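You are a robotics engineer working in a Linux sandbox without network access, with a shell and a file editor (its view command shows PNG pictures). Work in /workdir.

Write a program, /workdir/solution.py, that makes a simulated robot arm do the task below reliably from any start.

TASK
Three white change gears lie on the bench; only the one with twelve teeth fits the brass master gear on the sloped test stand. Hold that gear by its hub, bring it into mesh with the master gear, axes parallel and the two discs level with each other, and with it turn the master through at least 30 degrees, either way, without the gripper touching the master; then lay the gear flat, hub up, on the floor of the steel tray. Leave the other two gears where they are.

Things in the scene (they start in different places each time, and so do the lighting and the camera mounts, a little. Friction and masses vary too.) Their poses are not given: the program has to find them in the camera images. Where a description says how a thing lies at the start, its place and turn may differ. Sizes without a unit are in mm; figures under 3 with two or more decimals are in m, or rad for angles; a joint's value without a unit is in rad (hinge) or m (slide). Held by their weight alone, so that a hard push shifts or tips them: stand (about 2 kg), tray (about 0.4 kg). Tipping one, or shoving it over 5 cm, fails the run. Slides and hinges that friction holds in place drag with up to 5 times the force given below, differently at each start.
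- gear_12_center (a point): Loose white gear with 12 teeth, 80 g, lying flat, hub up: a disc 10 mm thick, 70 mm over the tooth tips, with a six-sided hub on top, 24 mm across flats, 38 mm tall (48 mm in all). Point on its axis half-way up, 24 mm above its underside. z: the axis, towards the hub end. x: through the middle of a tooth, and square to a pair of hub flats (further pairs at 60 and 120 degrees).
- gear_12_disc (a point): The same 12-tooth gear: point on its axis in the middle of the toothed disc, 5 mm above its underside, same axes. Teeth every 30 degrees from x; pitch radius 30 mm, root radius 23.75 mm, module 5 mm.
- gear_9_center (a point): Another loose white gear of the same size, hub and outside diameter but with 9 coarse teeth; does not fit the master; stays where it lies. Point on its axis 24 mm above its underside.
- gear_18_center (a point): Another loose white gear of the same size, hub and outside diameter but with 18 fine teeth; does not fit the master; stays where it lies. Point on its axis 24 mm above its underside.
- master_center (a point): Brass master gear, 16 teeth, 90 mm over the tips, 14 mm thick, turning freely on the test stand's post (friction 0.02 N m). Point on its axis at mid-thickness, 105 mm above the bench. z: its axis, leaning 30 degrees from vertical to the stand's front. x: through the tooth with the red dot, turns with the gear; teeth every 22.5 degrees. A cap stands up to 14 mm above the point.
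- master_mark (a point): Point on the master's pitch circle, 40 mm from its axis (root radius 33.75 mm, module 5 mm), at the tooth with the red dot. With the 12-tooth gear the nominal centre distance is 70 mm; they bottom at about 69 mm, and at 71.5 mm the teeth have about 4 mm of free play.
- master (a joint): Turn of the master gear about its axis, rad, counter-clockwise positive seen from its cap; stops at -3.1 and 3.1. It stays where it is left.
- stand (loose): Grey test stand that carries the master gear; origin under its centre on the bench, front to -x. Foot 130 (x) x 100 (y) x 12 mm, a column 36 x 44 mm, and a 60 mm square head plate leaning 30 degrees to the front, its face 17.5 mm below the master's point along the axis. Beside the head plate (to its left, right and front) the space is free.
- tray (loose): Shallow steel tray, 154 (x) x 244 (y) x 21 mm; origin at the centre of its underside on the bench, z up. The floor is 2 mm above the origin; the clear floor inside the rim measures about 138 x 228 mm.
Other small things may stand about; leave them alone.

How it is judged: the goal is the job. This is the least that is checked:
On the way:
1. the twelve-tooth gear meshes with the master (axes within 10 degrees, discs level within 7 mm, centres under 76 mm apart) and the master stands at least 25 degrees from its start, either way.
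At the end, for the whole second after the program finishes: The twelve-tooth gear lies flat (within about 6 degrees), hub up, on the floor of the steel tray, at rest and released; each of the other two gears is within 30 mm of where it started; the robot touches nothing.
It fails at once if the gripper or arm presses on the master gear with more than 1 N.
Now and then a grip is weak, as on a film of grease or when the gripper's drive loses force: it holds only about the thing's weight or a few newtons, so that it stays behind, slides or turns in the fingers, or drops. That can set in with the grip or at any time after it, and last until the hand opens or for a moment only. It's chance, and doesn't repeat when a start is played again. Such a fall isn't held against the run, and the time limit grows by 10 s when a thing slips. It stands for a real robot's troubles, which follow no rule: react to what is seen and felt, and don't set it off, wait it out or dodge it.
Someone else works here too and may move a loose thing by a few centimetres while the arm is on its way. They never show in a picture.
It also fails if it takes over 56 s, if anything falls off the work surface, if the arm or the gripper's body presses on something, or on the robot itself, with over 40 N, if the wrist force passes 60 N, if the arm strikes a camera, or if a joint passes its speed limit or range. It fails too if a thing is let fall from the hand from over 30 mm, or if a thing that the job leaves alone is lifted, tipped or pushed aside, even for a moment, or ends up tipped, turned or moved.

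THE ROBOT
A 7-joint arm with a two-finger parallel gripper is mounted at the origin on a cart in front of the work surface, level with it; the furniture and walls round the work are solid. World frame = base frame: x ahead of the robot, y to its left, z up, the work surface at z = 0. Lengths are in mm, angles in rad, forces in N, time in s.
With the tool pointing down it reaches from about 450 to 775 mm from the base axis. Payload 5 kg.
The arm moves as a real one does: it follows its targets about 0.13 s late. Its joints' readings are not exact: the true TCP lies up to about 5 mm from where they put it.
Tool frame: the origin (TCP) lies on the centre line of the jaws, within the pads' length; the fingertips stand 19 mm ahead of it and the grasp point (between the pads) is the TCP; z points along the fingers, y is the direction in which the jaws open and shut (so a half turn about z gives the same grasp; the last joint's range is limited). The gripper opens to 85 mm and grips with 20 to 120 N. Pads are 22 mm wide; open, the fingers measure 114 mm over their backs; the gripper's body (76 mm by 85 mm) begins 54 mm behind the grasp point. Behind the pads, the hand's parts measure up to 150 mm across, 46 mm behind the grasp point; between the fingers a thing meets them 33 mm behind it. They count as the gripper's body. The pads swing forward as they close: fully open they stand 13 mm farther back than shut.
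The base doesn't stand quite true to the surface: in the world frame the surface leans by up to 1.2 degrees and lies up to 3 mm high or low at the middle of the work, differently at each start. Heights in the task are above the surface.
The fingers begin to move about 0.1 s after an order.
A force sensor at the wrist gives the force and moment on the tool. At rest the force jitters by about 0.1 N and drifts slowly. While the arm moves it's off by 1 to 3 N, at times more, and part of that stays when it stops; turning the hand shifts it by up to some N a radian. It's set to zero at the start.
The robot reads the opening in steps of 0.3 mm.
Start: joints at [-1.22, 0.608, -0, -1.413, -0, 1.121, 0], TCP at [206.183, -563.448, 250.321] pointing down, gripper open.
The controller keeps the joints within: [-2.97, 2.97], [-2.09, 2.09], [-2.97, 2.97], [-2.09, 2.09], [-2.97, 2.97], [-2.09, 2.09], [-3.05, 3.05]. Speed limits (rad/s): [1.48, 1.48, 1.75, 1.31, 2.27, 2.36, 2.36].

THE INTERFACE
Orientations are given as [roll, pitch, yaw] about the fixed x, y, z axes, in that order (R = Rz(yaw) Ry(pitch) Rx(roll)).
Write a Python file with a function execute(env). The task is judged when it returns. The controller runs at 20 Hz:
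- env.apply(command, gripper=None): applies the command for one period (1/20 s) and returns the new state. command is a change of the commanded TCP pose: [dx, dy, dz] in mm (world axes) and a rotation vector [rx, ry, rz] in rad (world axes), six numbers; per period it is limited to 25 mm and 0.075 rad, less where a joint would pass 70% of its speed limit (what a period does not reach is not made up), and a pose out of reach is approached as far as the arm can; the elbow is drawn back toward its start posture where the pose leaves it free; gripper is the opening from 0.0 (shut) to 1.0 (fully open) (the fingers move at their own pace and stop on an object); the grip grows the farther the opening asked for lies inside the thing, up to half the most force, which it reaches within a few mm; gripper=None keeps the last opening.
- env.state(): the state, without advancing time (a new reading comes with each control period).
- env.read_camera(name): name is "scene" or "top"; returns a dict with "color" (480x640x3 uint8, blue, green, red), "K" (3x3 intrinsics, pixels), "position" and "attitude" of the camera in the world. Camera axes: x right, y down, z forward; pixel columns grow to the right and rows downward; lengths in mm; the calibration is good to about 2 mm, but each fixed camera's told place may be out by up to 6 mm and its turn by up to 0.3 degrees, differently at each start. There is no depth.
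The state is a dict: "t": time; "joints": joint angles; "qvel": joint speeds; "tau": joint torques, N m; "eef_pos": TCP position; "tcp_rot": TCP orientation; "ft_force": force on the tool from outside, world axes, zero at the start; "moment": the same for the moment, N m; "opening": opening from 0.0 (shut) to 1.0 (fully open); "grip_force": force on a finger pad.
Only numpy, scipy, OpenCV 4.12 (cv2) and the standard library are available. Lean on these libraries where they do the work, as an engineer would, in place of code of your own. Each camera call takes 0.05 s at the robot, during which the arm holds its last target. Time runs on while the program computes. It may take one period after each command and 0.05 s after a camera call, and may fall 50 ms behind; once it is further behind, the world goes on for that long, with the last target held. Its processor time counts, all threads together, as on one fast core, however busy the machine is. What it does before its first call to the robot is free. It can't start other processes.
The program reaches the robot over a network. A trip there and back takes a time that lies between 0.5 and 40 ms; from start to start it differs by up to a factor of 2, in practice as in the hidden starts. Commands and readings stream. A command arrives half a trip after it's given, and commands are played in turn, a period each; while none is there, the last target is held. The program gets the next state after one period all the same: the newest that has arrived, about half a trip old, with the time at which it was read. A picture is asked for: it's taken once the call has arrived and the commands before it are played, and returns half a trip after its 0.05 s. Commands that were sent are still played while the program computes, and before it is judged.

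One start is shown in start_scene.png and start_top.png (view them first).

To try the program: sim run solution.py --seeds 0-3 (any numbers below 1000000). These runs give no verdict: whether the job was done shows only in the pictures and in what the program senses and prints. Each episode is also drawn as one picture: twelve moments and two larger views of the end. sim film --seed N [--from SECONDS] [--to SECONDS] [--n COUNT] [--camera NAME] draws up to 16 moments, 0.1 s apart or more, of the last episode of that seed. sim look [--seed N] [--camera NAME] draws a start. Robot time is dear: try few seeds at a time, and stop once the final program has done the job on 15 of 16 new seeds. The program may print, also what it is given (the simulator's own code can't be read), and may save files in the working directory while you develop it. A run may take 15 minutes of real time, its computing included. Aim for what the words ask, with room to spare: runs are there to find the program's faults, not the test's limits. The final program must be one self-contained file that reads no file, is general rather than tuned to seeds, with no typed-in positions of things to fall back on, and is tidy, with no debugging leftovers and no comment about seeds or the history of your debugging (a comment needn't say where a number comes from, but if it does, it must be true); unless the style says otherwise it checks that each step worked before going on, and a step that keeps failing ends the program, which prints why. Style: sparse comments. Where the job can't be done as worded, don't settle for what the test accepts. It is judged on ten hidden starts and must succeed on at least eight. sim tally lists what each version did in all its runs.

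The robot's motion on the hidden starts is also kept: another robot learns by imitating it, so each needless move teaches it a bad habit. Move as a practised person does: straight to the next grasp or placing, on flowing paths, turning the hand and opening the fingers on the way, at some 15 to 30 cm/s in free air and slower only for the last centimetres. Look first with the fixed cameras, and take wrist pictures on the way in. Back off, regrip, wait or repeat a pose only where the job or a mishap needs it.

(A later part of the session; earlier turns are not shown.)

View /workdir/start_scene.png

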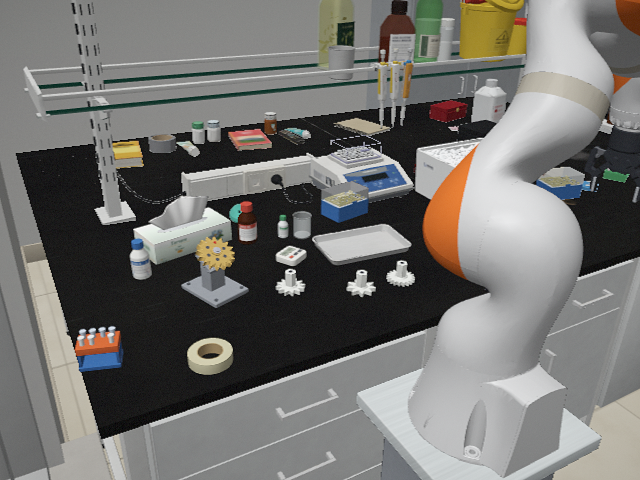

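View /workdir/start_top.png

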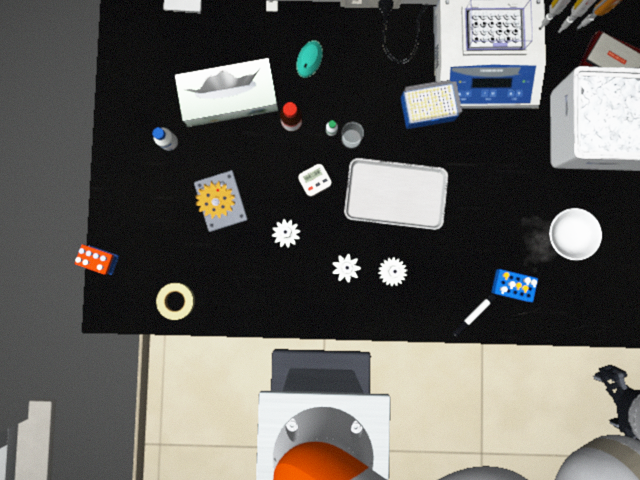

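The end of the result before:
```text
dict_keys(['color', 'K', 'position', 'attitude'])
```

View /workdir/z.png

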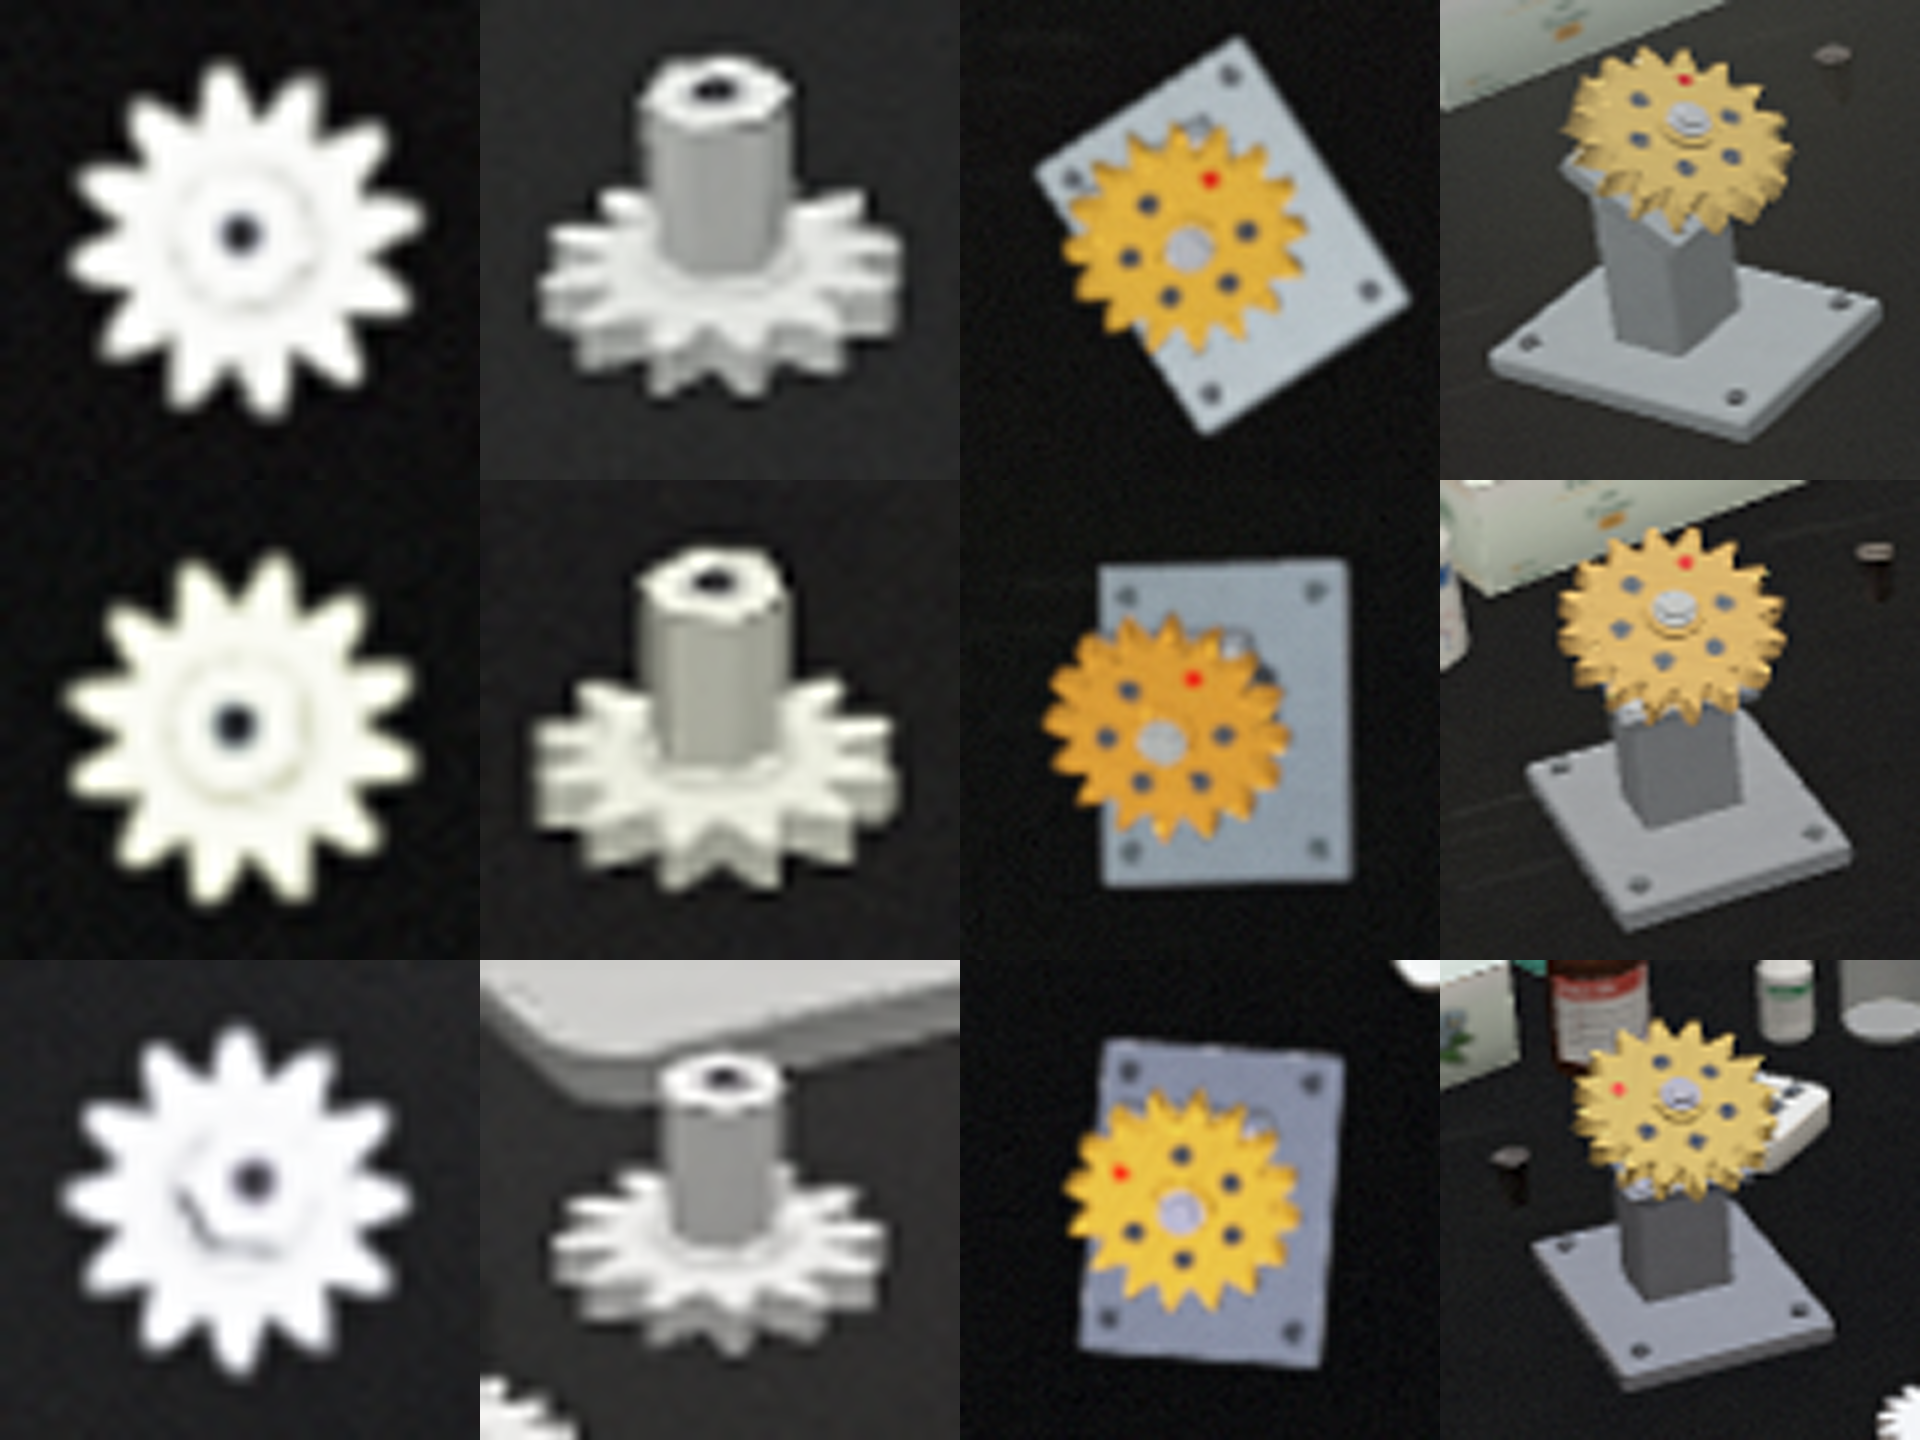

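```bash
cd /workdir; cat > vis.py <<'E'
from dataclasses import dataclass

import cv2
import numpy as np
from scipy import ndimage
from scipy.optimize import least_squares
from scipy.spatial.transform import Rotation

cv2.setNumThreads(1)
X, Y, Z = np.eye(3)
MASTER_HEIGHT = 105.0
MASTER_LEAN = np.radians(30)

def rot(vector):
    return Rotation.from_rotvec(vector).as_matrix()

def wrap(angle, period):
    return (angle + period / 2) % period - period / 2

def ring(radius, count, start=0.0):
    angle = start + np.arange(count) * 2 * np.pi / count
    return radius * np.c_[np.cos(angle), np.sin(angle)]

def toothed(count, flank):
    radius, half_width = np.array(flank).T
    half = half_width / radius
    angle = (np.arange(count)[:, None] * 2 * np.pi / count + np.r_[-half, half[::-1]]).ravel()
    return np.tile(np.r_[radius, radius[::-1]], count)[:, None] * np.c_[np.cos(angle), np.sin(angle)]

def at_height(outline, z):
    return np.c_[outline, np.full(len(outline), z)]

@dataclass
class Pose:
    p: np.ndarray
    R: np.ndarray
    def __matmul__(self, other):
        return Pose(self.p + self.R @ other.p, self.R @ other.R)
    def inverse(self):
        return Pose(-self.R.T @ self.p, self.R.T)
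    def place(self, points):
        return points @ self.R.T + self.p
    def shifted(self, offset):
        return Pose(self.p + offset, self.R)

@dataclass
class Model:
    prisms: list
    unmodelled: np.ndarray
    channel: str
    radius: float

GEAR = Model([(toothed(12, [(23.75, 4.0), (30, 3.2), (35, 1.2)]), -5, 5), (ring(13.86, 6, np.pi / 6), 5, 43)], at_height(ring(7, 12), 43), "light", 50)
MASTER = Model([(toothed(16, [(33.75, 4.4), (40, 3.2), (45, 1.2)]), -7, 7)], at_height(ring(32, 16), 7), "yellow", 52)

class View:
    def __init__(self, name, frames):
        self.name = name
        self.K = frames[0]["K"]
        self.pose = Pose(np.array(frames[0]["position"]), Rotation.from_euler("xyz", frames[0]["attitude"]).as_matrix())
        blue, green, red = cv2.split(sum(f["color"].astype(np.float32) for f in frames) / len(frames))
        self.channels = {"light": np.minimum(np.minimum(red, green), blue), "yellow": np.minimum(red, green) - blue, "red": red - green}
    def project(self, points):
        h = (points - self.pose.p) @ self.pose.R @ self.K.T
        return h[..., :2] / h[..., 2:]
    def ground(self, pixels, z):
        rays = np.insert(np.asarray(pixels, float), 2, 1, axis=-1) @ np.linalg.inv(self.K).T @ self.pose.R.T
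        return self.pose.p + rays * (z - self.pose.p[2]) / rays[..., 2:]
    def scale(self, point):
        return self.K[0, 0] / ((point - self.pose.p) @ self.pose.R[:, 2])
    def sample(self, channel, points):
        return ndimage.map_coordinates(self.channels[channel], self.project(points).T[::-1], order=1, mode="nearest")
    def patch(self, channel, corner, size):
        return cv2.getRectSubPix(self.channels[channel], (size, size), tuple(corner + (size - 1) / 2))

FINE = 5
BLUR = {'light':0.5,'yellow':0.6}
def fine_pixels(view, points, corner):
    return np.round(((view.project(points) - corner + 0.5) * FINE - 0.5) * 16).astype(np.int32)

def render(view, model, pose, corner, size):
    """Layers whose weighted sum is the lit model: end faces, flanks, and flanks by their normal."""
    canvas = np.zeros((size * FINE, size * FINE, 4), np.uint8)
    eye = pose.inverse().place(view.pose.p)
    for outline, low, high in model.prisms:
        lower, upper = (fine_pixels(view, pose.place(at_height(outline, z)), corner) for z in (low, high))
        normal = (np.roll(outline, -1, 0) - outline)[:, ::-1] * [1, -1]
        normal /= np.linalg.norm(normal, axis=1, keepdims=True)
        quads = np.stack([lower, np.roll(lower, -1, 0), np.roll(upper, -1, 0), upper], 1)
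        shade = (127.5 + 127.5 * normal).tolist()
        facing = np.flatnonzero(normal @ eye[:2] > 0)
        for i in facing[np.argsort(outline[facing] @ eye[:2])]:
            cv2.fillConvexPoly(canvas, quads[i], (0, 255, *shade[i]), shift=4)
        cv2.fillPoly(canvas, [upper], (255, 0, 0, 0), shift=4)
    layers = cv2.resize(canvas, (size, size), interpolation=cv2.INTER_AREA).astype(np.float32) / 255
    return cv2.GaussianBlur(layers, (5, 5), BLUR[model.channel])

def outside(view, solids, corner, size):
    mask = np.ones((size, size), np.uint8)
    for points in solids:
        hull = cv2.convexHull(np.round((view.project(points) - corner) * 16).astype(np.int32))
        cv2.fillConvexPoly(mask, hull, 0, shift=4)
    return mask > 0

def window(view, model, pose):
    half = int(model.radius * view.scale(pose.p)) + 3
    return np.round(view.project(pose.p)) - half, 2 * half + 1

def search(view, model, pose, reach, hidden=()):
    corner, size = window(view, model, pose)
    layers = render(view, model, pose, corner, size)
    template = layers[..., 0] + 0.7 * layers[..., 1]
    mask = ndimage.binary_dilation(template > 0.1, iterations=3) & outside(view, hidden, corner, size)
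    margin = int(reach * view.scale(pose.p)) + 1
    area = view.patch(model.channel, corner - margin, size + 2 * margin)
    scores = cv2.matchTemplate(area, template, cv2.TM_CCOEFF_NORMED, mask=mask.astype(np.float32))
    _, score, _, best = cv2.minMaxLoc(np.nan_to_num(scores, posinf=0, neginf=0))
    return score, pose.shifted(view.pose.R[:, :2] @ (np.array(best) - margin) / view.scale(pose.p))

DBG=[]
def refine(view, model, pose, axes=(), hidden=(), rounds=4):
    """Fit shift across the view, spin, and turns about the given world axes; returns pose and misfit."""
    corner, size = window(view, model, pose)
    image = view.patch(model.channel, corner, size)
    steps = np.array([0.8, 0.8, 0.025] + [0.04] * len(axes))
    def moved(change):
        turn = rot(change[3:] @ np.reshape(axes, (-1, 3)))
        return Pose(pose.p + view.pose.R[:, :2] @ change[:2], turn @ pose.R @ rot(Z * (change[2] - change[3:] @ np.reshape(axes, (-1, 3)) @ pose.R[:, 2])))
    for remaining in range(rounds, -1, -1):
        layers = render(view, model, pose, corner, size)
        cover = layers[..., 0] + layers[..., 1]
        near = ndimage.binary_dilation(cover > 0.1)
        behind = image[tuple(ndimage.distance_transform_edt(near, return_distances=False, return_indices=True))]
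        used = near & outside(view, [pose.place(model.unmodelled), *hidden], corner, size)
        basis, target = layers[used], (image - (1 - cover) * behind)[used]
        level = np.percentile(target, 90)
        weight = np.ones(len(target))
        for _ in range(3):
            shades = np.linalg.lstsq(basis * weight[:, None], target * weight, rcond=1e-2)[0]
            error = target - basis @ shades
            weight = 1 / np.hypot(1, error / (0.12 * level))
        if not remaining:
            v=np.zeros_like(image); v[used]=error
            DBG.append(np.hstack([image, layers@shades+(1-cover)*behind, 128+2*v]))
            return pose, np.mean(1 - weight ** 2)
        slopes = []
        for step in np.diag(steps):
            change = render(view, model, moved(step), corner, size)[used] - basis
            slopes.append(change @ shades - change[:, :2].sum(1) * behind[used])
        system = np.column_stack(slopes + [basis * level]) * weight[:, None]
        update = np.linalg.lstsq(system, error * weight, rcond=1e-3)[0][:len(steps)]
        pose = moved(np.clip(update, -3, 3) * steps)

def blobs(mask):
    contours, _ = cv2.findContours(mask.astype(np.uint8), cv2.RETR_LIST, cv2.CHAIN_APPROX_NONE)
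    return [c[:, 0] for c in contours if len(c) > 40]

def spot_gear(top):
    """Strongest twelve-fold pattern on a circle of pitch radius."""
    light = top.channels["light"]
    radius = 30 * top.scale(top.ground(top.K[:2, 2], 10))
    v, u = np.mgrid[-16:17, -16:17]
    band = np.exp(-0.5 * (np.hypot(u, v) - radius) ** 2)
    kernel = band * np.exp(12j * np.arctan2(v, u)) / band.sum()
    strength = cv2.magnitude(cv2.filter2D(light, -1, kernel.real), cv2.filter2D(light, -1, kernel.imag))
    _, peak, _, pixel = cv2.minMaxLoc(strength)
    s2=strength.copy(); cv2.circle(s2,pixel,25,0,-1); print('peak',round(peak),round(s2.max()),end=' ')
    centre = top.ground(pixel, 5)
    profile = top.sample("light", centre + at_height(ring(30, 96), 0))
    return Pose(centre, rot(-Z * np.angle(np.fft.rfft(profile)[12]) / 12))

def spot_master(top):
    best=[]
    for contour in blobs(top.channels["yellow"] > 50):
        (u, v), radius = cv2.minEnclosingCircle(contour)
        centre = top.ground([u, v], MASTER_HEIGHT)
        if 40 < radius / top.scale(centre) < 52 and cv2.contourArea(contour)>1.5*radius**2:
            for outline in blobs((top.channels["light"] > 60) | (top.channels["yellow"] > 25)):
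                if cv2.pointPolygonTest(outline,(u,v),False)>0:
                    c,(w,h),a=cv2.minAreaRect(top.ground(outline,12).astype(np.float32))
            best.append(centre)
    return best
E
cat > t1.py <<'E'
import pickle,time
from vis import *
np.set_printoptions(precision=2,suppress=True,linewidth=150)
def yaw(P): return np.degrees(np.arctan2(-P.R[1,2],-P.R[0,2]))
def ph(P): return np.degrees(np.arctan2(P.R[1,0],P.R[0,0]))
rows=[];fits=[]
for s in range(8):
    d=pickle.load(open(f'data/s{s}.pkl','rb'))
    t0=time.time()
    top,sc=View('top',d['top'][:2]),View('scene',d['scene'][:2])
    g=spot_gear(top); t1=time.time()
    g,e=refine(top,GEAR,g); t2=time.time()
    sco,h=search(sc,GEAR,g,30)
    A=[refine(sc,GEAR,Pose(h.p,h.R@rot(Z*k*np.pi/6))) for k in(0,1)]
    k=int(A[1][1]<A[0][1]); r=[DBG[-2+k]]
    B=[refine(top,GEAR,Pose(g.p,g.R@rot(Z*k*np.pi/6))) for k in(0,1)]; r.append(DBG[-2+k])
    fits+=[(sc,'g',A[k][0]),(top,'g',B[k][0])]
    print(s,g.p,sc.ground(sc.project(A[k][0].p),5)-g.p,round(sco,2),'hex',np.array([a[1] for a in A+B])*100,np.array([ph(a[0]) for a in A+B]),'t',round(t1-t0,3),round(t2-t1,3))
    ms=spot_master(top); c=ms[0]
    R=rot(Z*np.arctan2(c[1],c[0]))@rot(-Y*MASTER_LEAN)
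    pr=top.sample('yellow',Pose(c,R).place(at_height(ring(41,128),0)))
    m=Pose(c,R@rot(-Z*np.angle(np.fft.rfft(pr)[16])/16))
    m,e=refine(top,MASTER,m,[Z],rounds=8); r.append(DBG[-1])
    sco,n=search(sc,MASTER,m,30)
    n,f=refine(sc,MASTER,n,[Z],rounds=6); r.append(DBG[-1])
    fits+=[(sc,'m',n),(top,'m',m)]
    print('   master',len(ms),m.p,sc.ground(sc.project(n.p),105)-m.p,np.array([sco,e,f,yaw(m),yaw(n)]),np.degrees(Rotation.from_matrix(m.R.T@n.R).as_rotvec()))
    rows.append(np.hstack([cv2.resize(np.clip(x,0,255).astype(np.uint8),(480,160),interpolation=cv2.INTER_NEAREST) for x in r]))
cv2.imwrite('z.png',np.vstack(rows)); pickle.dump(fits,open('data/fits.pkl','wb'))
E
python3 t1.py
```

View /workdir/z.png

```text
peak 51 13 0 [460.42  66.21   5.01] [-8.57 -4.8  -0.01] 0.95 hex [16.61 14.26 29.44 30.28] [ 8.63 38.55  8.77 38.91] t 0.03 0.013
Traceback (most recent call last):
  File "/workdir/t1.py", line 19, in <module>
    ms=spot_master(top); c=ms[0]
  File "/workdir/vis.py", line 180, in spot_master
    c,(w,h),a=cv2.minAreaRect(top.ground(outline,12).astype(np.float32))
              ~~~~~~~~~~~~~~~^^^^^^^^^^^^^^^^^^^^^^^^^^^^^^^^^^^^^^^^^^^
cv2.error: OpenCV(4.12.0) /io/opencv/modules/imgproc/src/convhull.cpp:143: error: (-215:Assertion failed) total >= 0 && (depth == CV_32F || depth == CV_32S) in function 'convexHull'
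```

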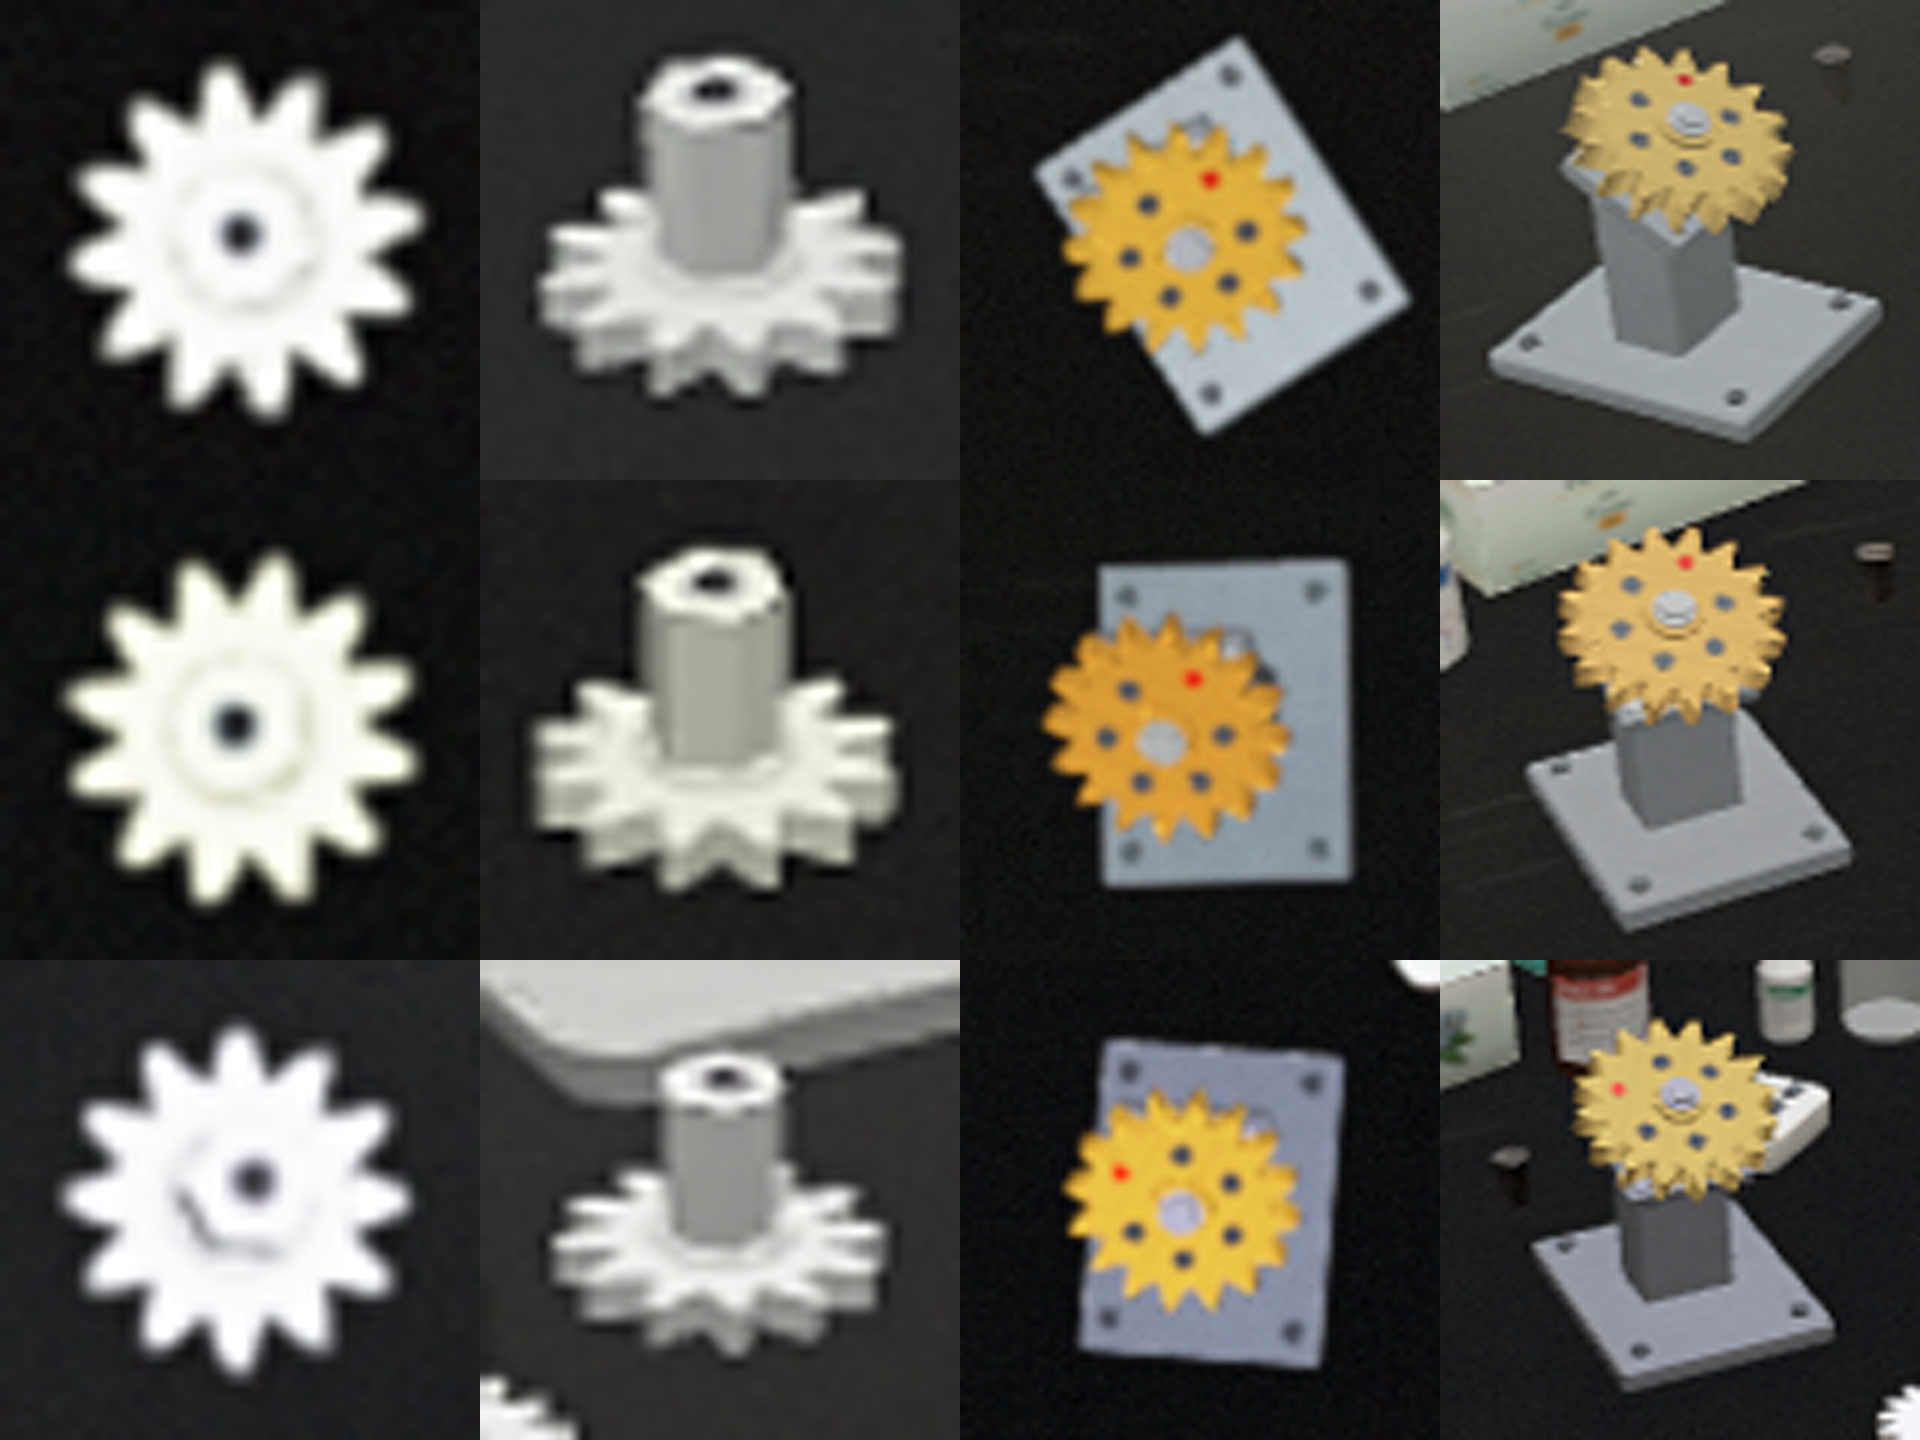

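```bash
cd /workdir; sed -i 's/c,(w,h),a=cv2.minAreaRect(top.ground(outline,12).astype(np.float32))/c,(w,h),a=cv2.minAreaRect(top.ground(outline,12)[:,:2].astype(np.float32)); print("   foot",np.array([*c,w,h,a]))/' vis.py; python3 t1.py
```

View /workdir/z.png

```text
peak 51 13 0 [460.42  66.21   5.01] [-8.57 -4.8  -0.01] 0.95 hex [16.61 14.26 29.44 30.28] [ 8.63 38.55  8.77 38.91] t 0.03 0.011
   foot [352.82 395.07  48.38  47.45  45.89]
   foot [354.1  395.12  89.12  92.53   0.19]
   foot [539.91 339.82 132.78 114.11  33.61]
   master 2 [356.88 371.4  104.93] [-30.94  45.23   0.07] [-0.06  0.37  0.4  36.46 65.92] [14.61 -0.39  2.19]
peak 49 13 1 [448.11  83.62   4.98] [ 2.98 -3.73  0.02] 0.96 hex [15.51 13.18 28.09 28.75] [-12.8   17.4  -12.23  17.69] t 0.026 0.01
   foot [340.85 393.99  47.83  45.67  44.18]
   foot [340.28 393.42  91.56  88.87  88.88]
   foot [555.72 361.58 130.7  122.26   0.49]
   master 2 [347.51 370.08 105.  ] [ 36.35 -48.08  -0.  ] [ 0.12  0.37  0.87 35.7  38.32] [ 1.31 -0.06  0.26]
peak 53 12 2 [459.53 -10.85   4.99] [-16.66  10.79   0.01] 0.9 hex [17.82 22.08 31.67 32.2 ] [ 1.29 31.    2.46 32.43] t 0.021 0.01
   foot [575.56 288.65 132.81 108.08  38.33]
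   master 1 [568.21 277.65 105.1 ] [-10.16   3.77  -0.1 ] [ 0.81  0.2   0.28 36.57 38.92] [ 1.1   0.42 -0.89]
peak 49 12 3 [404.94 141.02   4.98] [-0.47  9.12  0.02] 0.94 hex [17.17 19.58 31.11 31.23] [-5.31 24.58 -4.86 25.04] t 0.021 0.01
   foot [518.12 369.9  131.32 123.44   7.42]
   master 1 [506.73 358.14 105.14] [ 4.24  6.6  -0.14] [ 0.77  0.25  0.29 15.69  7.31] [-4.02  1.16  0.19]
peak 52 14 4 [488.6  -47.44   4.99] [ 7.27 -8.04  0.01] 0.94 hex [14.51 16.75 30.29 29.85] [ -9.78  20.26 -10.74  19.29] t 0.023 0.009
   foot [602.44 319.85 131.42 107.44  38.35]
   master 1 [597.15 311.25 105.06] [ 0.43 -2.08 -0.06] [ 0.81  0.22  0.32 37.04 40.81] [1.87 0.23 0.21]
peak 53 12 5 [432.36   3.03   5.  ] [ 2.76  0.75 -0.  ] 0.92 hex [20.22 17.28 30.72 30.83] [-3.35 26.52 -3.22 27.12] t 0.023 0.009
   foot [577.95 173.53 112.07 131.37  84.79]
   master 1 [566.48 168.02 105.07] [ 6.2   0.91 -0.07] [ 0.79  0.23  0.3   1.07 -3.7 ] [-2.32  0.53  0.42]
peak 46 11 6 [ 535.85 -115.54    4.96] [14.91  2.05  0.04] 0.86 hex [17.48 19.37 26.18 26.05] [ 1.45 31.51  1.08 31.03] t 0.021 0.009
   foot [545.19 349.91 131.5  123.09   3.81]
   master 1 [535.93 339.11 105.04] [20.15  3.41 -0.04] [ 0.78  0.22  0.29 11.41  4.69] [-3.15  1.17  0.46]
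peak 54 12 7 [518.05   2.27   4.99] [-6.2   1.69  0.01] 0.95 hex [15.98 18.96 31.14 31.23] [-5.32 24.65 -4.22 25.82] t 0.021 0.01
   foot [486.65 263.43 132.57 111.    40.08]
   master 1 [479.6  251.71 105.  ] [ 2.09 -2.24 -0.  ] [ 0.81  0.2   0.28 40.84 40.7 ] [-0.07 -0.   -1.14]
```

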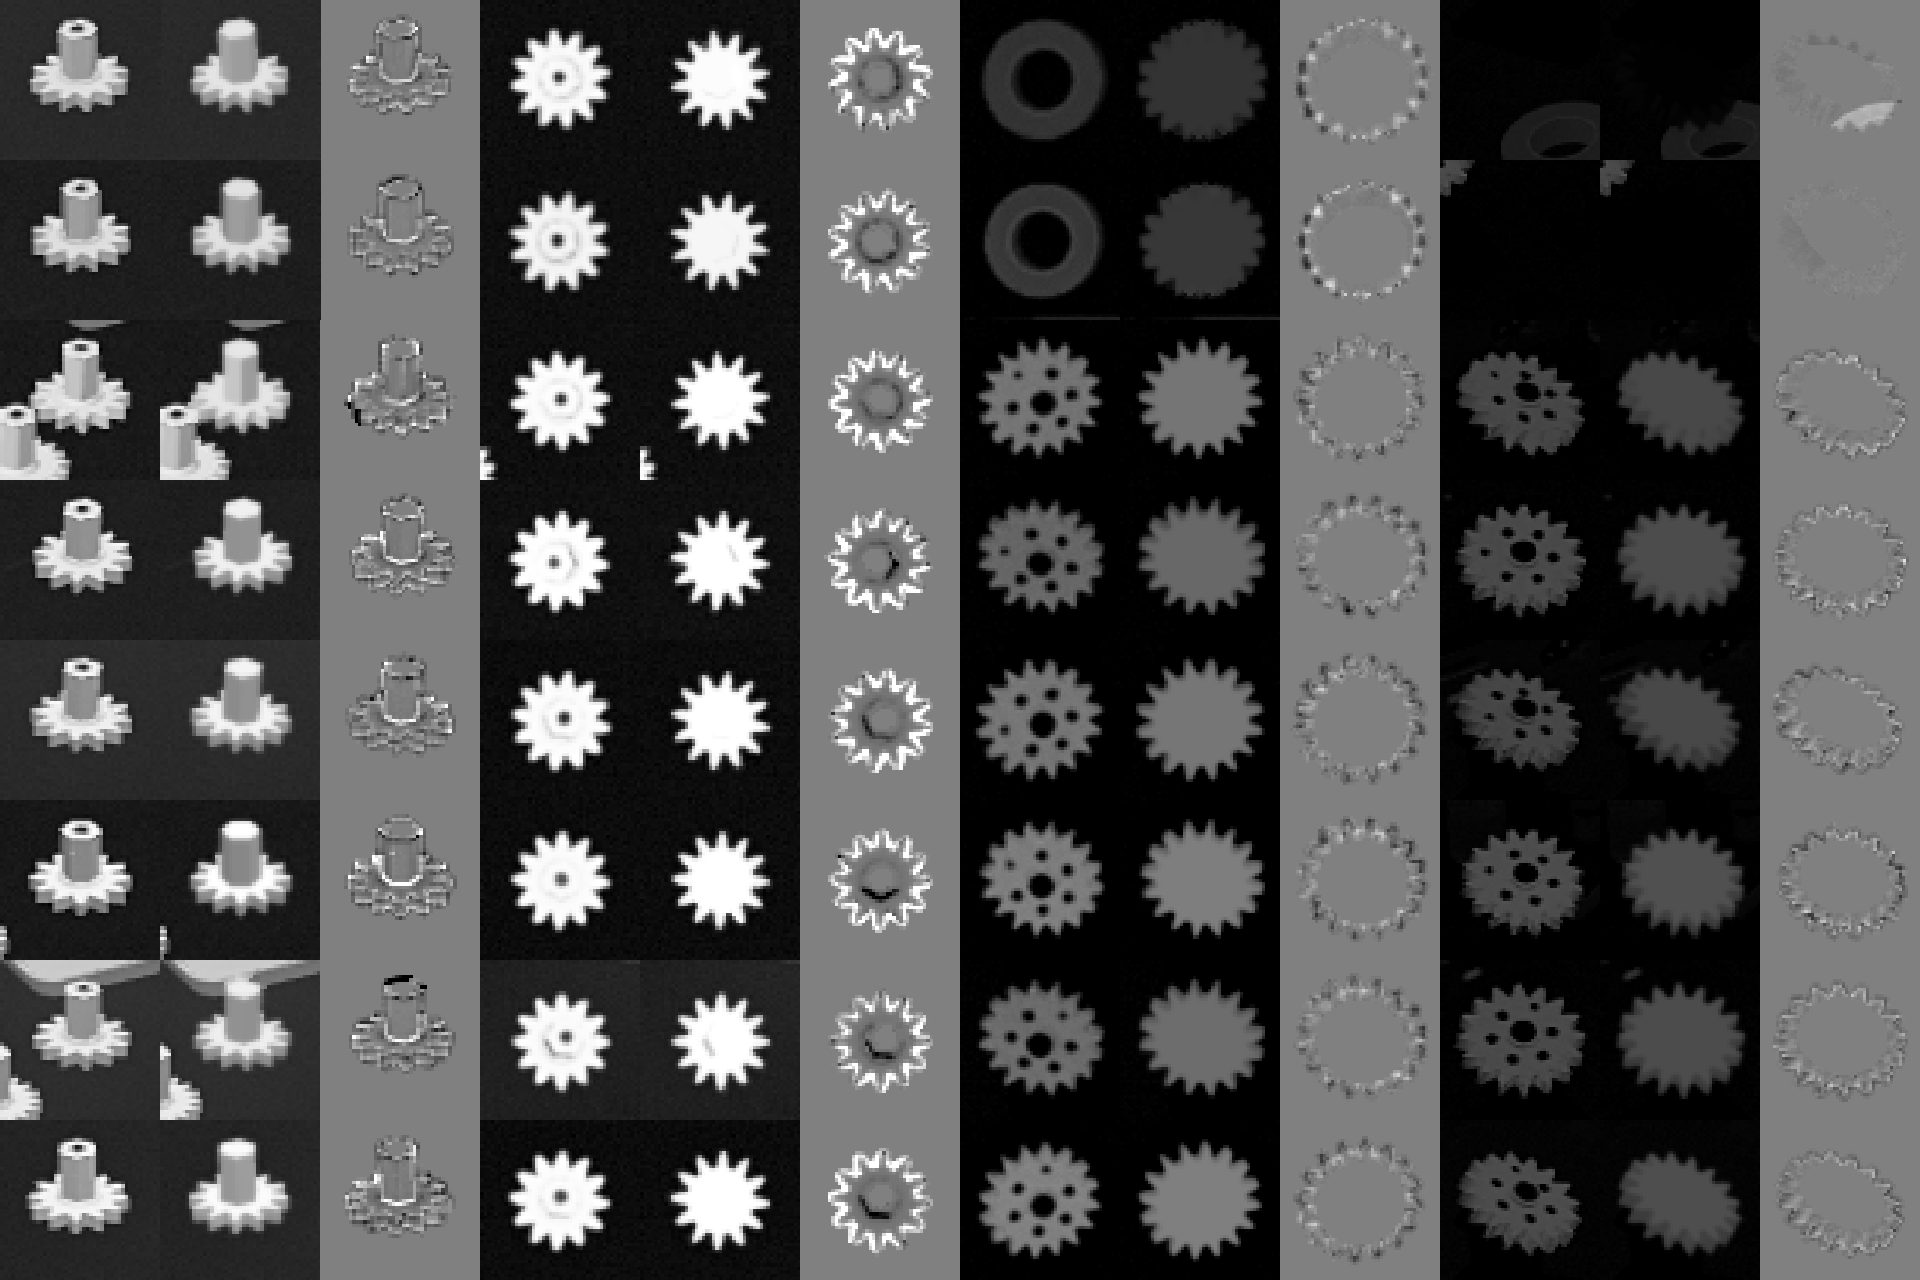

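```bash
cd /workdir; cat > t2.py <<'E'
import pickle,vis,copy
from vis import *
from scipy.optimize import minimize
np.set_printoptions(precision=3,suppress=True,linewidth=150)
fits=pickle.load(open('data/fits.pkl','rb'))[8:]
def cost(cam,kind,blur,gam,model):
    vis.BLUR[model.channel]=blur; es=[]
    for v,k,P in fits:
        if v.name==cam and k==kind:
            v=copy.copy(v); v.channels={model.channel:255*(np.maximum(v.channels[model.channel],0)/255)**gam}
            es.append(refine(v,model,P,rounds=1)[1])
    DBG.clear(); return np.mean(es)
def G(x): return Model([(toothed(12,[(23.75,x[0]),(30,x[1]),(35,x[2])]),-5,5),(ring(x[3],16),5,5+x[4]),(ring(13.86,6,np.pi/6),5+x[4],43)],GEAR.unmodelled,'light',50)
def M(x): return Model([(toothed(16,[(33.75,x[0]),(40,x[1]),(45,x[2])]),-7,7)],MASTER.unmodelled,'yellow',52)
g0=[4,3.2,1.2,16,2];m0=[4.4,3.2,1.2]
for cam in('scene','top'):
  for kind,m in(('g',G(g0)),('m',M(m0))):
    print(cam,kind);print(np.array([[cost(cam,kind,b,g,m) for b in(.1,.35,.45,.55,.7)] for g in(1,1.5,2.2)]))
for kind,F,x0 in(('g',G,g0),('m',M,m0)):
  for i in range(len(x0)):
    ds=np.array([-1,-.6,-.3,0,.3,.6,1]); c=[cost('scene',kind,.3,1,F(np.array(x0)+d*np.eye(len(x0))[i])) for d in ds]
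    x0[i]+=ds[np.argmin(c)];print(kind,i,x0[i],np.array(c))
# edge straightness
def bow(im,a,b):
    a,b=np.array(a,float),np.array(b,float);t=np.linspace(0,1,120);d=(b-a)/np.linalg.norm(b-a);n=np.array([-d[1],d[0]]);o=np.arange(-5,5.01,.25)
    P=a+t[:,None,None]*(b-a)+o[None,:,None]*n
    pr=ndimage.map_coordinates(im,[P[...,1],P[...,0]],order=1);g=np.abs(np.gradient(pr,axis=1))**3
    e=(g*o).sum(1)/g.sum(1);r=least_squares(lambda c:np.polyval(c,2*t-1)-e,[0,0,0],loss='cauchy',f_scale=.2);return r.x,np.median(abs(r.fun))
d=pickle.load(open('data/s1.pkl','rb'))
T,S=View('top',d['top']).channels['light'],View('s',d['scene']).channels['light']
print(bow(T,(74,5),(73,325)),bow(T,(80,328),(635,318)),bow(S,(27,160),(120,425)),bow(S,(130,447),(440,345)))
E
python3 t2.py
```

```text
scene g
[[0.156 0.154 0.153 0.17  0.208]
 [0.174 0.171 0.174 0.196 0.238]
 [0.193 0.192 0.198 0.223 0.261]]
scene m
[[0.252 0.249 0.249 0.264 0.296]
 [0.285 0.285 0.292 0.31  0.337]
 [0.33  0.33  0.34  0.357 0.378]]
top g
[[0.284 0.281 0.288 0.31  0.322]
 [0.25  0.245 0.238 0.244 0.269]
 [0.216 0.209 0.2   0.219 0.263]]
top m
[[0.32  0.31  0.28  0.26  0.264]
 [0.356 0.348 0.329 0.32  0.32 ]
 [0.395 0.388 0.377 0.365 0.356]]
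g 0 5.0 [0.171 0.165 0.161 0.155 0.152 0.15  0.147]
g 1 3.5 [0.167 0.155 0.15  0.147 0.145 0.147 0.151]
g 2 1.2 [0.157 0.151 0.147 0.145 0.146 0.149 0.157]
g 3 15.4 [0.145 0.145 0.145 0.145 0.146 0.148 0.15 ]
g 4 1.0 [0.142 0.143 0.144 0.145 0.144 0.143 0.144]
m 0 5.4 [0.272 0.264 0.257 0.251 0.246 0.242 0.237]
m 1 3.2 [0.26  0.249 0.243 0.237 0.238 0.245 0.256]
m 2 1.2 [0.248 0.24  0.238 0.237 0.241 0.248 0.263]
(array([-0.65 ,  0.014,  1.129]), np.float64(0.10426040768922906)) (array([ 0.098, -0.625,  0.175]), np.float64(0.23611498989947663)) (array([-0.12 ,  0.02 ,  2.075]), np.float64(0.1708290727567412)) (array([ 1.054,  0.137, -0.216]), np.float64(1.1352696117803465))
```

```bash
cd /workdir; python3 - <<'E'
s=open('vis.py').read()
s=s[:s.index('def blobs(')]
s=s.replace('[(23.75, 4.0), (30, 3.2), (35, 1.2)]), -5, 5), (ring(13.86, 6, np.pi / 6), 5, 43)]','[(23.75, 5.0), (30, 3.4), (35, 1.2)]), -5, 5), (ring(15.5, 12), 5, 6.5), (ring(13.86, 6, np.pi / 6), 6.5, 43)]').replace('33.75, 4.4','33.75, 5.4')
s=s.replace("{'light':0.5,'yellow':0.6}",'{"scene": 0.4, "top": 0.55}').replace('BLUR[model.channel]','BLUR[view.name]')
s+='''
def in_phase(view, model, pose, teeth, radius):
    profile = view.sample(model.channel, pose.place(at_height(ring(radius, 128), 0)))
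    return Pose(pose.p, pose.R @ rot(-Z * np.angle(np.fft.rfft(profile)[teeth]) / teeth))

def outlines(mask):
    contours, _ = cv2.findContours(mask.astype(np.uint8), cv2.RETR_LIST, cv2.CHAIN_APPROX_NONE)
    return [c[:, 0] for c in contours if len(c) > 60]

def rectangle(view, outline, z):
    centre, (a, b), angle = cv2.minAreaRect(view.ground(outline, z)[:, :2].astype(np.float32))
    return np.array([*centre, z]), max(a, b), min(a, b), np.radians(angle + 90 * (a < b))

def spot_gear(top):
    light = top.channels["light"]
    radius = 30 * top.scale(top.ground(top.K[:2, 2], 10))
    v, u = np.mgrid[-16:17, -16:17]
    band = np.exp(-0.5 * (np.hypot(u, v) - radius) ** 2)
    kernel = band * np.exp(12j * np.arctan2(v, u)) / band.sum()
    strength = cv2.magnitude(cv2.filter2D(light, -1, kernel.real), cv2.filter2D(light, -1, kernel.imag))
    _, peak, _, pixel = cv2.minMaxLoc(strength)
    return in_phase(top, GEAR, Pose(top.ground(pixel, 5), np.eye(3)), 12, 30)

def spot_master(top):
    brass = top.channels["yellow"] > 50
    for outline in outlines((top.channels["light"] > 60) | (top.channels["yellow"] > 25)):
        _, length, width, yaw = rectangle(top, outline, 12)
        pixels = np.argwhere(brass & (cv2.fillPoly(np.zeros(brass.shape, np.uint8), [outline], 1) > 0))[:, ::-1] if 115 < length < 160 else []
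        if len(pixels) > 400:
            centre = top.ground(pixels.mean(0), MASTER_HEIGHT)
            return [in_phase(top, MASTER, Pose(centre, rot(Z * (yaw + k * np.pi / 2)) @ rot(-Y * MASTER_LEAN)), 16, 41) for k in range(4)]

def spot_tray(top):
    for outline in outlines(top.channels["light"] > 70):
        centre, length, width, yaw = rectangle(top, outline, 21)
        if abs(length - 244) < 12 and abs(width - 154) < 12:
            return Pose(centre * [1, 1, 0], rot(Z * (yaw + np.pi / 2)))

class Survey:
    PRIORS = {"top": [3, 3, 3, .0022, .0022, .0022], "scene": [3, 3, 3, .0022, .0022, .0022], "bench": [2, .01, .01],
              "arm": [2, 2, 2], "grip": [30, 0.3, 30], "gear": [50, 50], "master": [50, 50]}
    HEIGHTS = {"gear": 5, "master": MASTER_HEIGHT}
    def __init__(self, middle):
        self.middle = middle[:2]
        ends = np.cumsum([len(s) for s in self.PRIORS.values()])
        self.slots = {name: slice(end - len(s), end) for (name, s), end in zip(self.PRIORS.items(), ends)}
        self.x = np.zeros(ends[-1])
        self.P = np.diag(np.concatenate(list(self.PRIORS.values())) ** 2)
    def __getitem__(self, name):
        return self.x[self.slots[name]]
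    def loosen(self, name, spread):
        slot = self.slots[name]
        self.P[slot, slot] += np.diag(np.square(spread))
    def restart(self, name, value):
        self[name][:] = value
        self.loosen(name, self.PRIORS[name])
    def above_bench(self, xy, height):
        return np.r_[xy[:2], height + self["bench"] @ np.r_[1, xy[:2] - self.middle]]
    def thing(self, name):
        return self.above_bench(self[name], self.HEIGHTS[name])
    def held(self, tcp):
        return tcp.place(self["grip"]) + self["arm"]
    def apparent(self, view, point):
        error = self[view.name]
        return point + error[:3] + np.cross(error[3:], point - view.pose.p)
    def update(self, residual, noise):
        r = residual()
        H = np.empty((len(r), len(self.x)))
        for i in range(len(self.x)):
            self.x[i] += 1e-5
            H[:, i] = (residual() - r) / 1e-5
            self.x[i] -= 1e-5
        S = H @ self.P @ H.T + noise ** 2 * np.eye(len(r))
        print('   innov', r, np.sqrt(np.diag(S)))
        gain = self.P @ H.T @ np.linalg.inv(S)
        self.x -= gain @ r
        self.P -= gain @ S @ gain.T
    def sight(self, view, point, seen):
        self.update(lambda: view.project(self.apparent(view, point())) - view.project(seen.p), 0.2)

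DT = 0.05
def path(start, goal, via=(), speed=280.0, end_speed=0.0, turn=(0.0, 1.0), turn_rate=0.9):
    from scipy.interpolate import BSpline
    points = np.array([start.p, *via, goal.p])
    degree = min(2, len(points) - 1)
    knots = np.r_[[0] * degree, np.linspace(0, 1, len(points) - degree + 1), [1] * degree]
    curve = BSpline(knots, points, degree)(np.linspace(0, 1, 400))
    steps = np.linalg.norm(np.diff(curve, axis=0), axis=1) + 1e-6
    along = np.r_[0, np.cumsum(steps)]
    swing = Rotation.from_matrix(goal.R @ start.R.T).as_rotvec()
    share = np.clip((along / along[-1] - turn[0]) / (turn[1] - turn[0]), 0, 1)
    share = share ** 2 * (3 - 2 * share)
    mid = along[1:] - steps / 2
    left = along[-1] - mid
    pace = np.minimum.reduce([np.full_like(mid, speed), np.sqrt(2 * 600 * mid), np.sqrt(end_speed ** 2 + 2 * 250 * left)])
    times = np.r_[0, np.cumsum(np.maximum(steps / pace, np.diff(share) * np.linalg.norm(swing) / turn_rate))]
    ticks = np.linspace(0, times[-1], int(times[-1] / DT) + 2)[1:]
    table = np.column_stack([np.interp(ticks, times, column) for column in np.c_[curve, share].T])
    return [Pose(row[:3], rot(swing * row[3]) @ start.R) for row in table]

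class Arm:
    def __init__(self, env):
        self.env = env
        self.state = env.state()
        self.target = self.tcp
    @property
    def tcp(self):
        return Pose(np.array(self.state["eef_pos"]), Rotation.from_euler("xyz", self.state["tcp_rot"]).as_matrix())
    def step(self, pose=None, width=None):
        pose = pose or self.target
        command = np.r_[pose.p - self.target.p, Rotation.from_matrix(pose.R @ self.target.R.T).as_rotvec()]
        self.state = self.env.apply(command, gripper=None if width is None else width / 85)
        self.target = pose
    def go(self, goal, width=None, **kw):
        for p in path(self.target, goal, **kw): self.step(p, width)
    def wait(self, n, width=None):
        for _ in range(n): self.step(None, width)
    def look(self, name, frames=1):
        v = View(name, [self.env.read_camera(name) for _ in range(frames)])
        self.state = self.env.state()
        return v

DOWN = np.diag([1.0, -1, -1])
def execute(env):
    np.set_printoptions(precision=2,suppress=True,linewidth=150)
    arm = Arm(env)
    both = lambda: (arm.look('top'), arm.look('scene'))
    top, scene = arm.look("top"), arm.look("scene", 2)
    gear = refine(top, GEAR, spot_gear(top))[0]
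    tray = spot_tray(top)
    opts = spot_master(top)
    sc = [search(scene, MASTER, m, 30) for m in opts]; k = np.argmax([s[0] for s in sc]); print([s[0] for s in sc])
    S = Survey((gear.p + tray.p + opts[0].p) / 3)
    S.restart('gear', gear.p[:2]); S.restart('master', opts[0].p[:2])
    S.sight(top, lambda: S.thing('gear'), gear)
    h = search(scene, GEAR, gear, 30)[1]
    gear = min((refine(scene, GEAR, Pose(h.p, h.R @ rot(Z * j * np.pi / 6))) for j in (0, 1)), key=lambda f: f[1])[0]
    S.sight(scene, lambda: S.thing('gear'), gear)
    S.sight(top, lambda: S.thing('master'), refine(top, MASTER, opts[k])[0])
    master = refine(scene, MASTER, sc[k][1])[0]
    S.sight(scene, lambda: S.thing('master'), master)
    print(env.state()['t'], S.x, np.sqrt(np.diag(S.P)))
    R = max((gear.R @ rot(Z * (np.pi / 6 + j * np.pi / 3)) @ DOWN for j in range(6)), key=lambda R: R[:, 0] @ arm.target.R[:, 0])
    g = Pose(S.thing('gear') + 37 * Z, R)
    way = path(arm.target, g, via=[g.p + 150 * Z, g.p + 40 * Z], turn=(0, .8))
    marks = [300, 200, 120, 50]
    for p in way:
        arm.step(p, 58)
        if marks and np.linalg.norm(p.p - g.p) < marks[0]: marks.pop(0); both()
    arm.wait(2); arm.wait(16, 0); both()
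    print('open', arm.state['opening'] * 85, arm.state['grip_force'], arm.tcp.p - g.p)
    tcp = arm.tcp
    S.restart('grip', [0, 0, 37])
    S.update(lambda: ((S.held(tcp) - S.thing('gear')) @ tcp.R)[[0, 2]], 0.5)
    n = master.R[:, 2]; side = np.cross(Z, n); side *= np.sign(side @ (g.p - master.p))
    d = max(at_height(ring(1, 16, np.pi / 16), 0) @ master.R.T, key=lambda d: d @ side)
    R0 = np.column_stack([d, np.cross(-n, d), -n])
    def at(dist, a):
        R = rot(n * a) @ R0
        return Pose(S.thing('master') + d * dist - S['arm'] - R @ S['grip'], R)
    a0 = np.pi / 6
    pre = at(95, a0)
    arm.go(pre, via=[g.p + 100 * Z, pre.p + 35 * d + 20 * n], turn=(.15, .95))
    arm.wait(6); both()
    print('pre', arm.tcp.p - pre.p, arm.state['joints'])
    for a in (0, -a0):
        arm.go(at(95, a)); arm.wait(6); both()
    R = max((rot(Z * j * np.pi / 36) @ DOWN for j in range(72)), key=lambda R: np.trace(R.T @ arm.target.R))
    put = Pose(S.above_bench(tray.p, 7) - R @ S['grip'], R)
    way = path(arm.target, put.shifted(10 * Z), via=[arm.target.p + 40 * d + 20 * Z, put.p + 120 * Z], end_speed=20, turn=(.1, .8))
    marks = [200, 120, 50]
    for p in way:
        arm.step(p)
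        if marks and np.linalg.norm(p.p - put.p) < marks[0]: marks.pop(0); both()
    f0 = arm.state['ft_force'][2]
    for i in range(30):
        arm.step(arm.target.shifted(-0.75 * Z))
        if arm.state['ft_force'][2] - f0 > 4: break
    arm.wait(8); print('put', arm.tcp.p - put.p)
    arm.wait(12, 55)
    arm.go(arm.target.shifted(70 * Z)); both()
'''
open('probe.py','w').write(s)
open('rec.py','w').write('''

import pickle as _pk
class _Rec:
    def __init__(s, env): s.env=env; s.log=[]; s.pics=[]
    def state(s): return s.env.state()
    def apply(s,c,gripper=None):
        st=s.env.apply(c,gripper=gripper); s.log.append((np.array(c),gripper,st)); return st
    def read_camera(s,n):
        f=s.env.read_camera(n); s.pics.append((n,f,s.env.state())); return f
_execute=execute
def execute(env):
    r=_Rec(env)
    try: _execute(r)
    finally:
        k=int(abs(r.pics[0][1]['position'][0])*1000); print('rec',k)
        _pk.dump((r.log,r.pics),open(f'/workdir/data/r{k}.pkl','wb'))
''')
E
cat probe.py rec.py > dev.py; time sim run dev.py --seeds 0,6 || sim run dev.py --seeds 0-1
```

```text
seed 0: ran (17.32 s, 0.12 s of it while the program computed)
  peaks (forces smoothed over 0.04 s; joint_speed as a share of its limit): {'wrist_N': 44.81, 'joint_speed': 0.54}
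  printed:
    [0.8110529780387878, 0.43163442611694336, 0.3666762709617615, 0.4809936285018921]
       innov [0. 0.] [28.99 29.01]
       innov [-3.68 -1.03] [2.61 2.24]
       innov [-1.76 -1.38] [30.88 30.83]
       innov [-0.61  1.36] [0.67 1.2 ]
    0.3083 [  0.99   1.85   1.1    0.    -0.     0.    -1.01  -1.87  -1.41   0.     0.    -0.    -0.14   0.     0.01   0.     0.     0.     0.     0.     0.
     458.39  62.45 531.69 323.37] [ 2.73  2.63  2.7   0.    0.    0.    2.73  2.63  2.38  0.    0.    0.    1.89  0.01  0.    2.    2.    2.   30.    0.3  30.    3.46  3.17  3.55
      3.01]
    open 23.05749414519906 58.10762702487409 [0.1  0.02 0.21]
       innov [ 0.05 -0.21] [42.62 42.53]
    pre [-0.06  0.02 -0.05] [ 0.12  0.63  0.27 -1.88 -0.14  0.15  0.82]
    put [ 0.62 -0.34 -0.16]
    rec 417121
seed 6: ran (17.86 s, 0.12 s of it while the program computed)
  peaks (forces smoothed over 0.04 s; joint_speed as a share of its limit): {'wrist_N': 9.46, 'joint_speed': 0.7}
  printed:
    [0.7916204333305359, 0.5071589946746826, 0.363342821598053, 0.45541074872016907]
       innov [ 0. -0.] [28.52 28.42]
       innov [4.03 2.24] [2.45 2.08]
       innov [1.02 1.62] [30.41 30.37]
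       innov [0.41 1.45] [0.9  1.85]
    0.3167 [  -1.78   -1.84   -0.9    -0.      0.      0.      1.78    1.85    2.58    0.     -0.      0.      0.74   -0.      0.01    0.      0.      0.
        0.      0.      0.    539.3  -111.92  539.58  342.58] [ 2.73  2.63  2.69  0.    0.    0.    2.73  2.63  2.35  0.    0.    0.    1.9   0.01  0.    2.    2.    2.   30.    0.3  30.    3.54  3.28  3.65
      2.95]
    open 23.944320843091333 3.081309565604897 [-0. -0.  0.]
       innov [ 0. -0.] [42.6  42.52]
    pre [  0.97 -10.19  -0.  ] [ 0.85  0.6  -0.38 -2.   -0.22  0.13  1.95]
    put [ -4.26   8.76 -14.24]
    rec 420513
seed 0 drawn, picture: /workdir/pics/film_10_0.png
seed 6 drawn, picture: /workdir/pics/film_10_6.png
2 run

real	0m32.585s
user	0m0.021s
sys	0m0.005s
```

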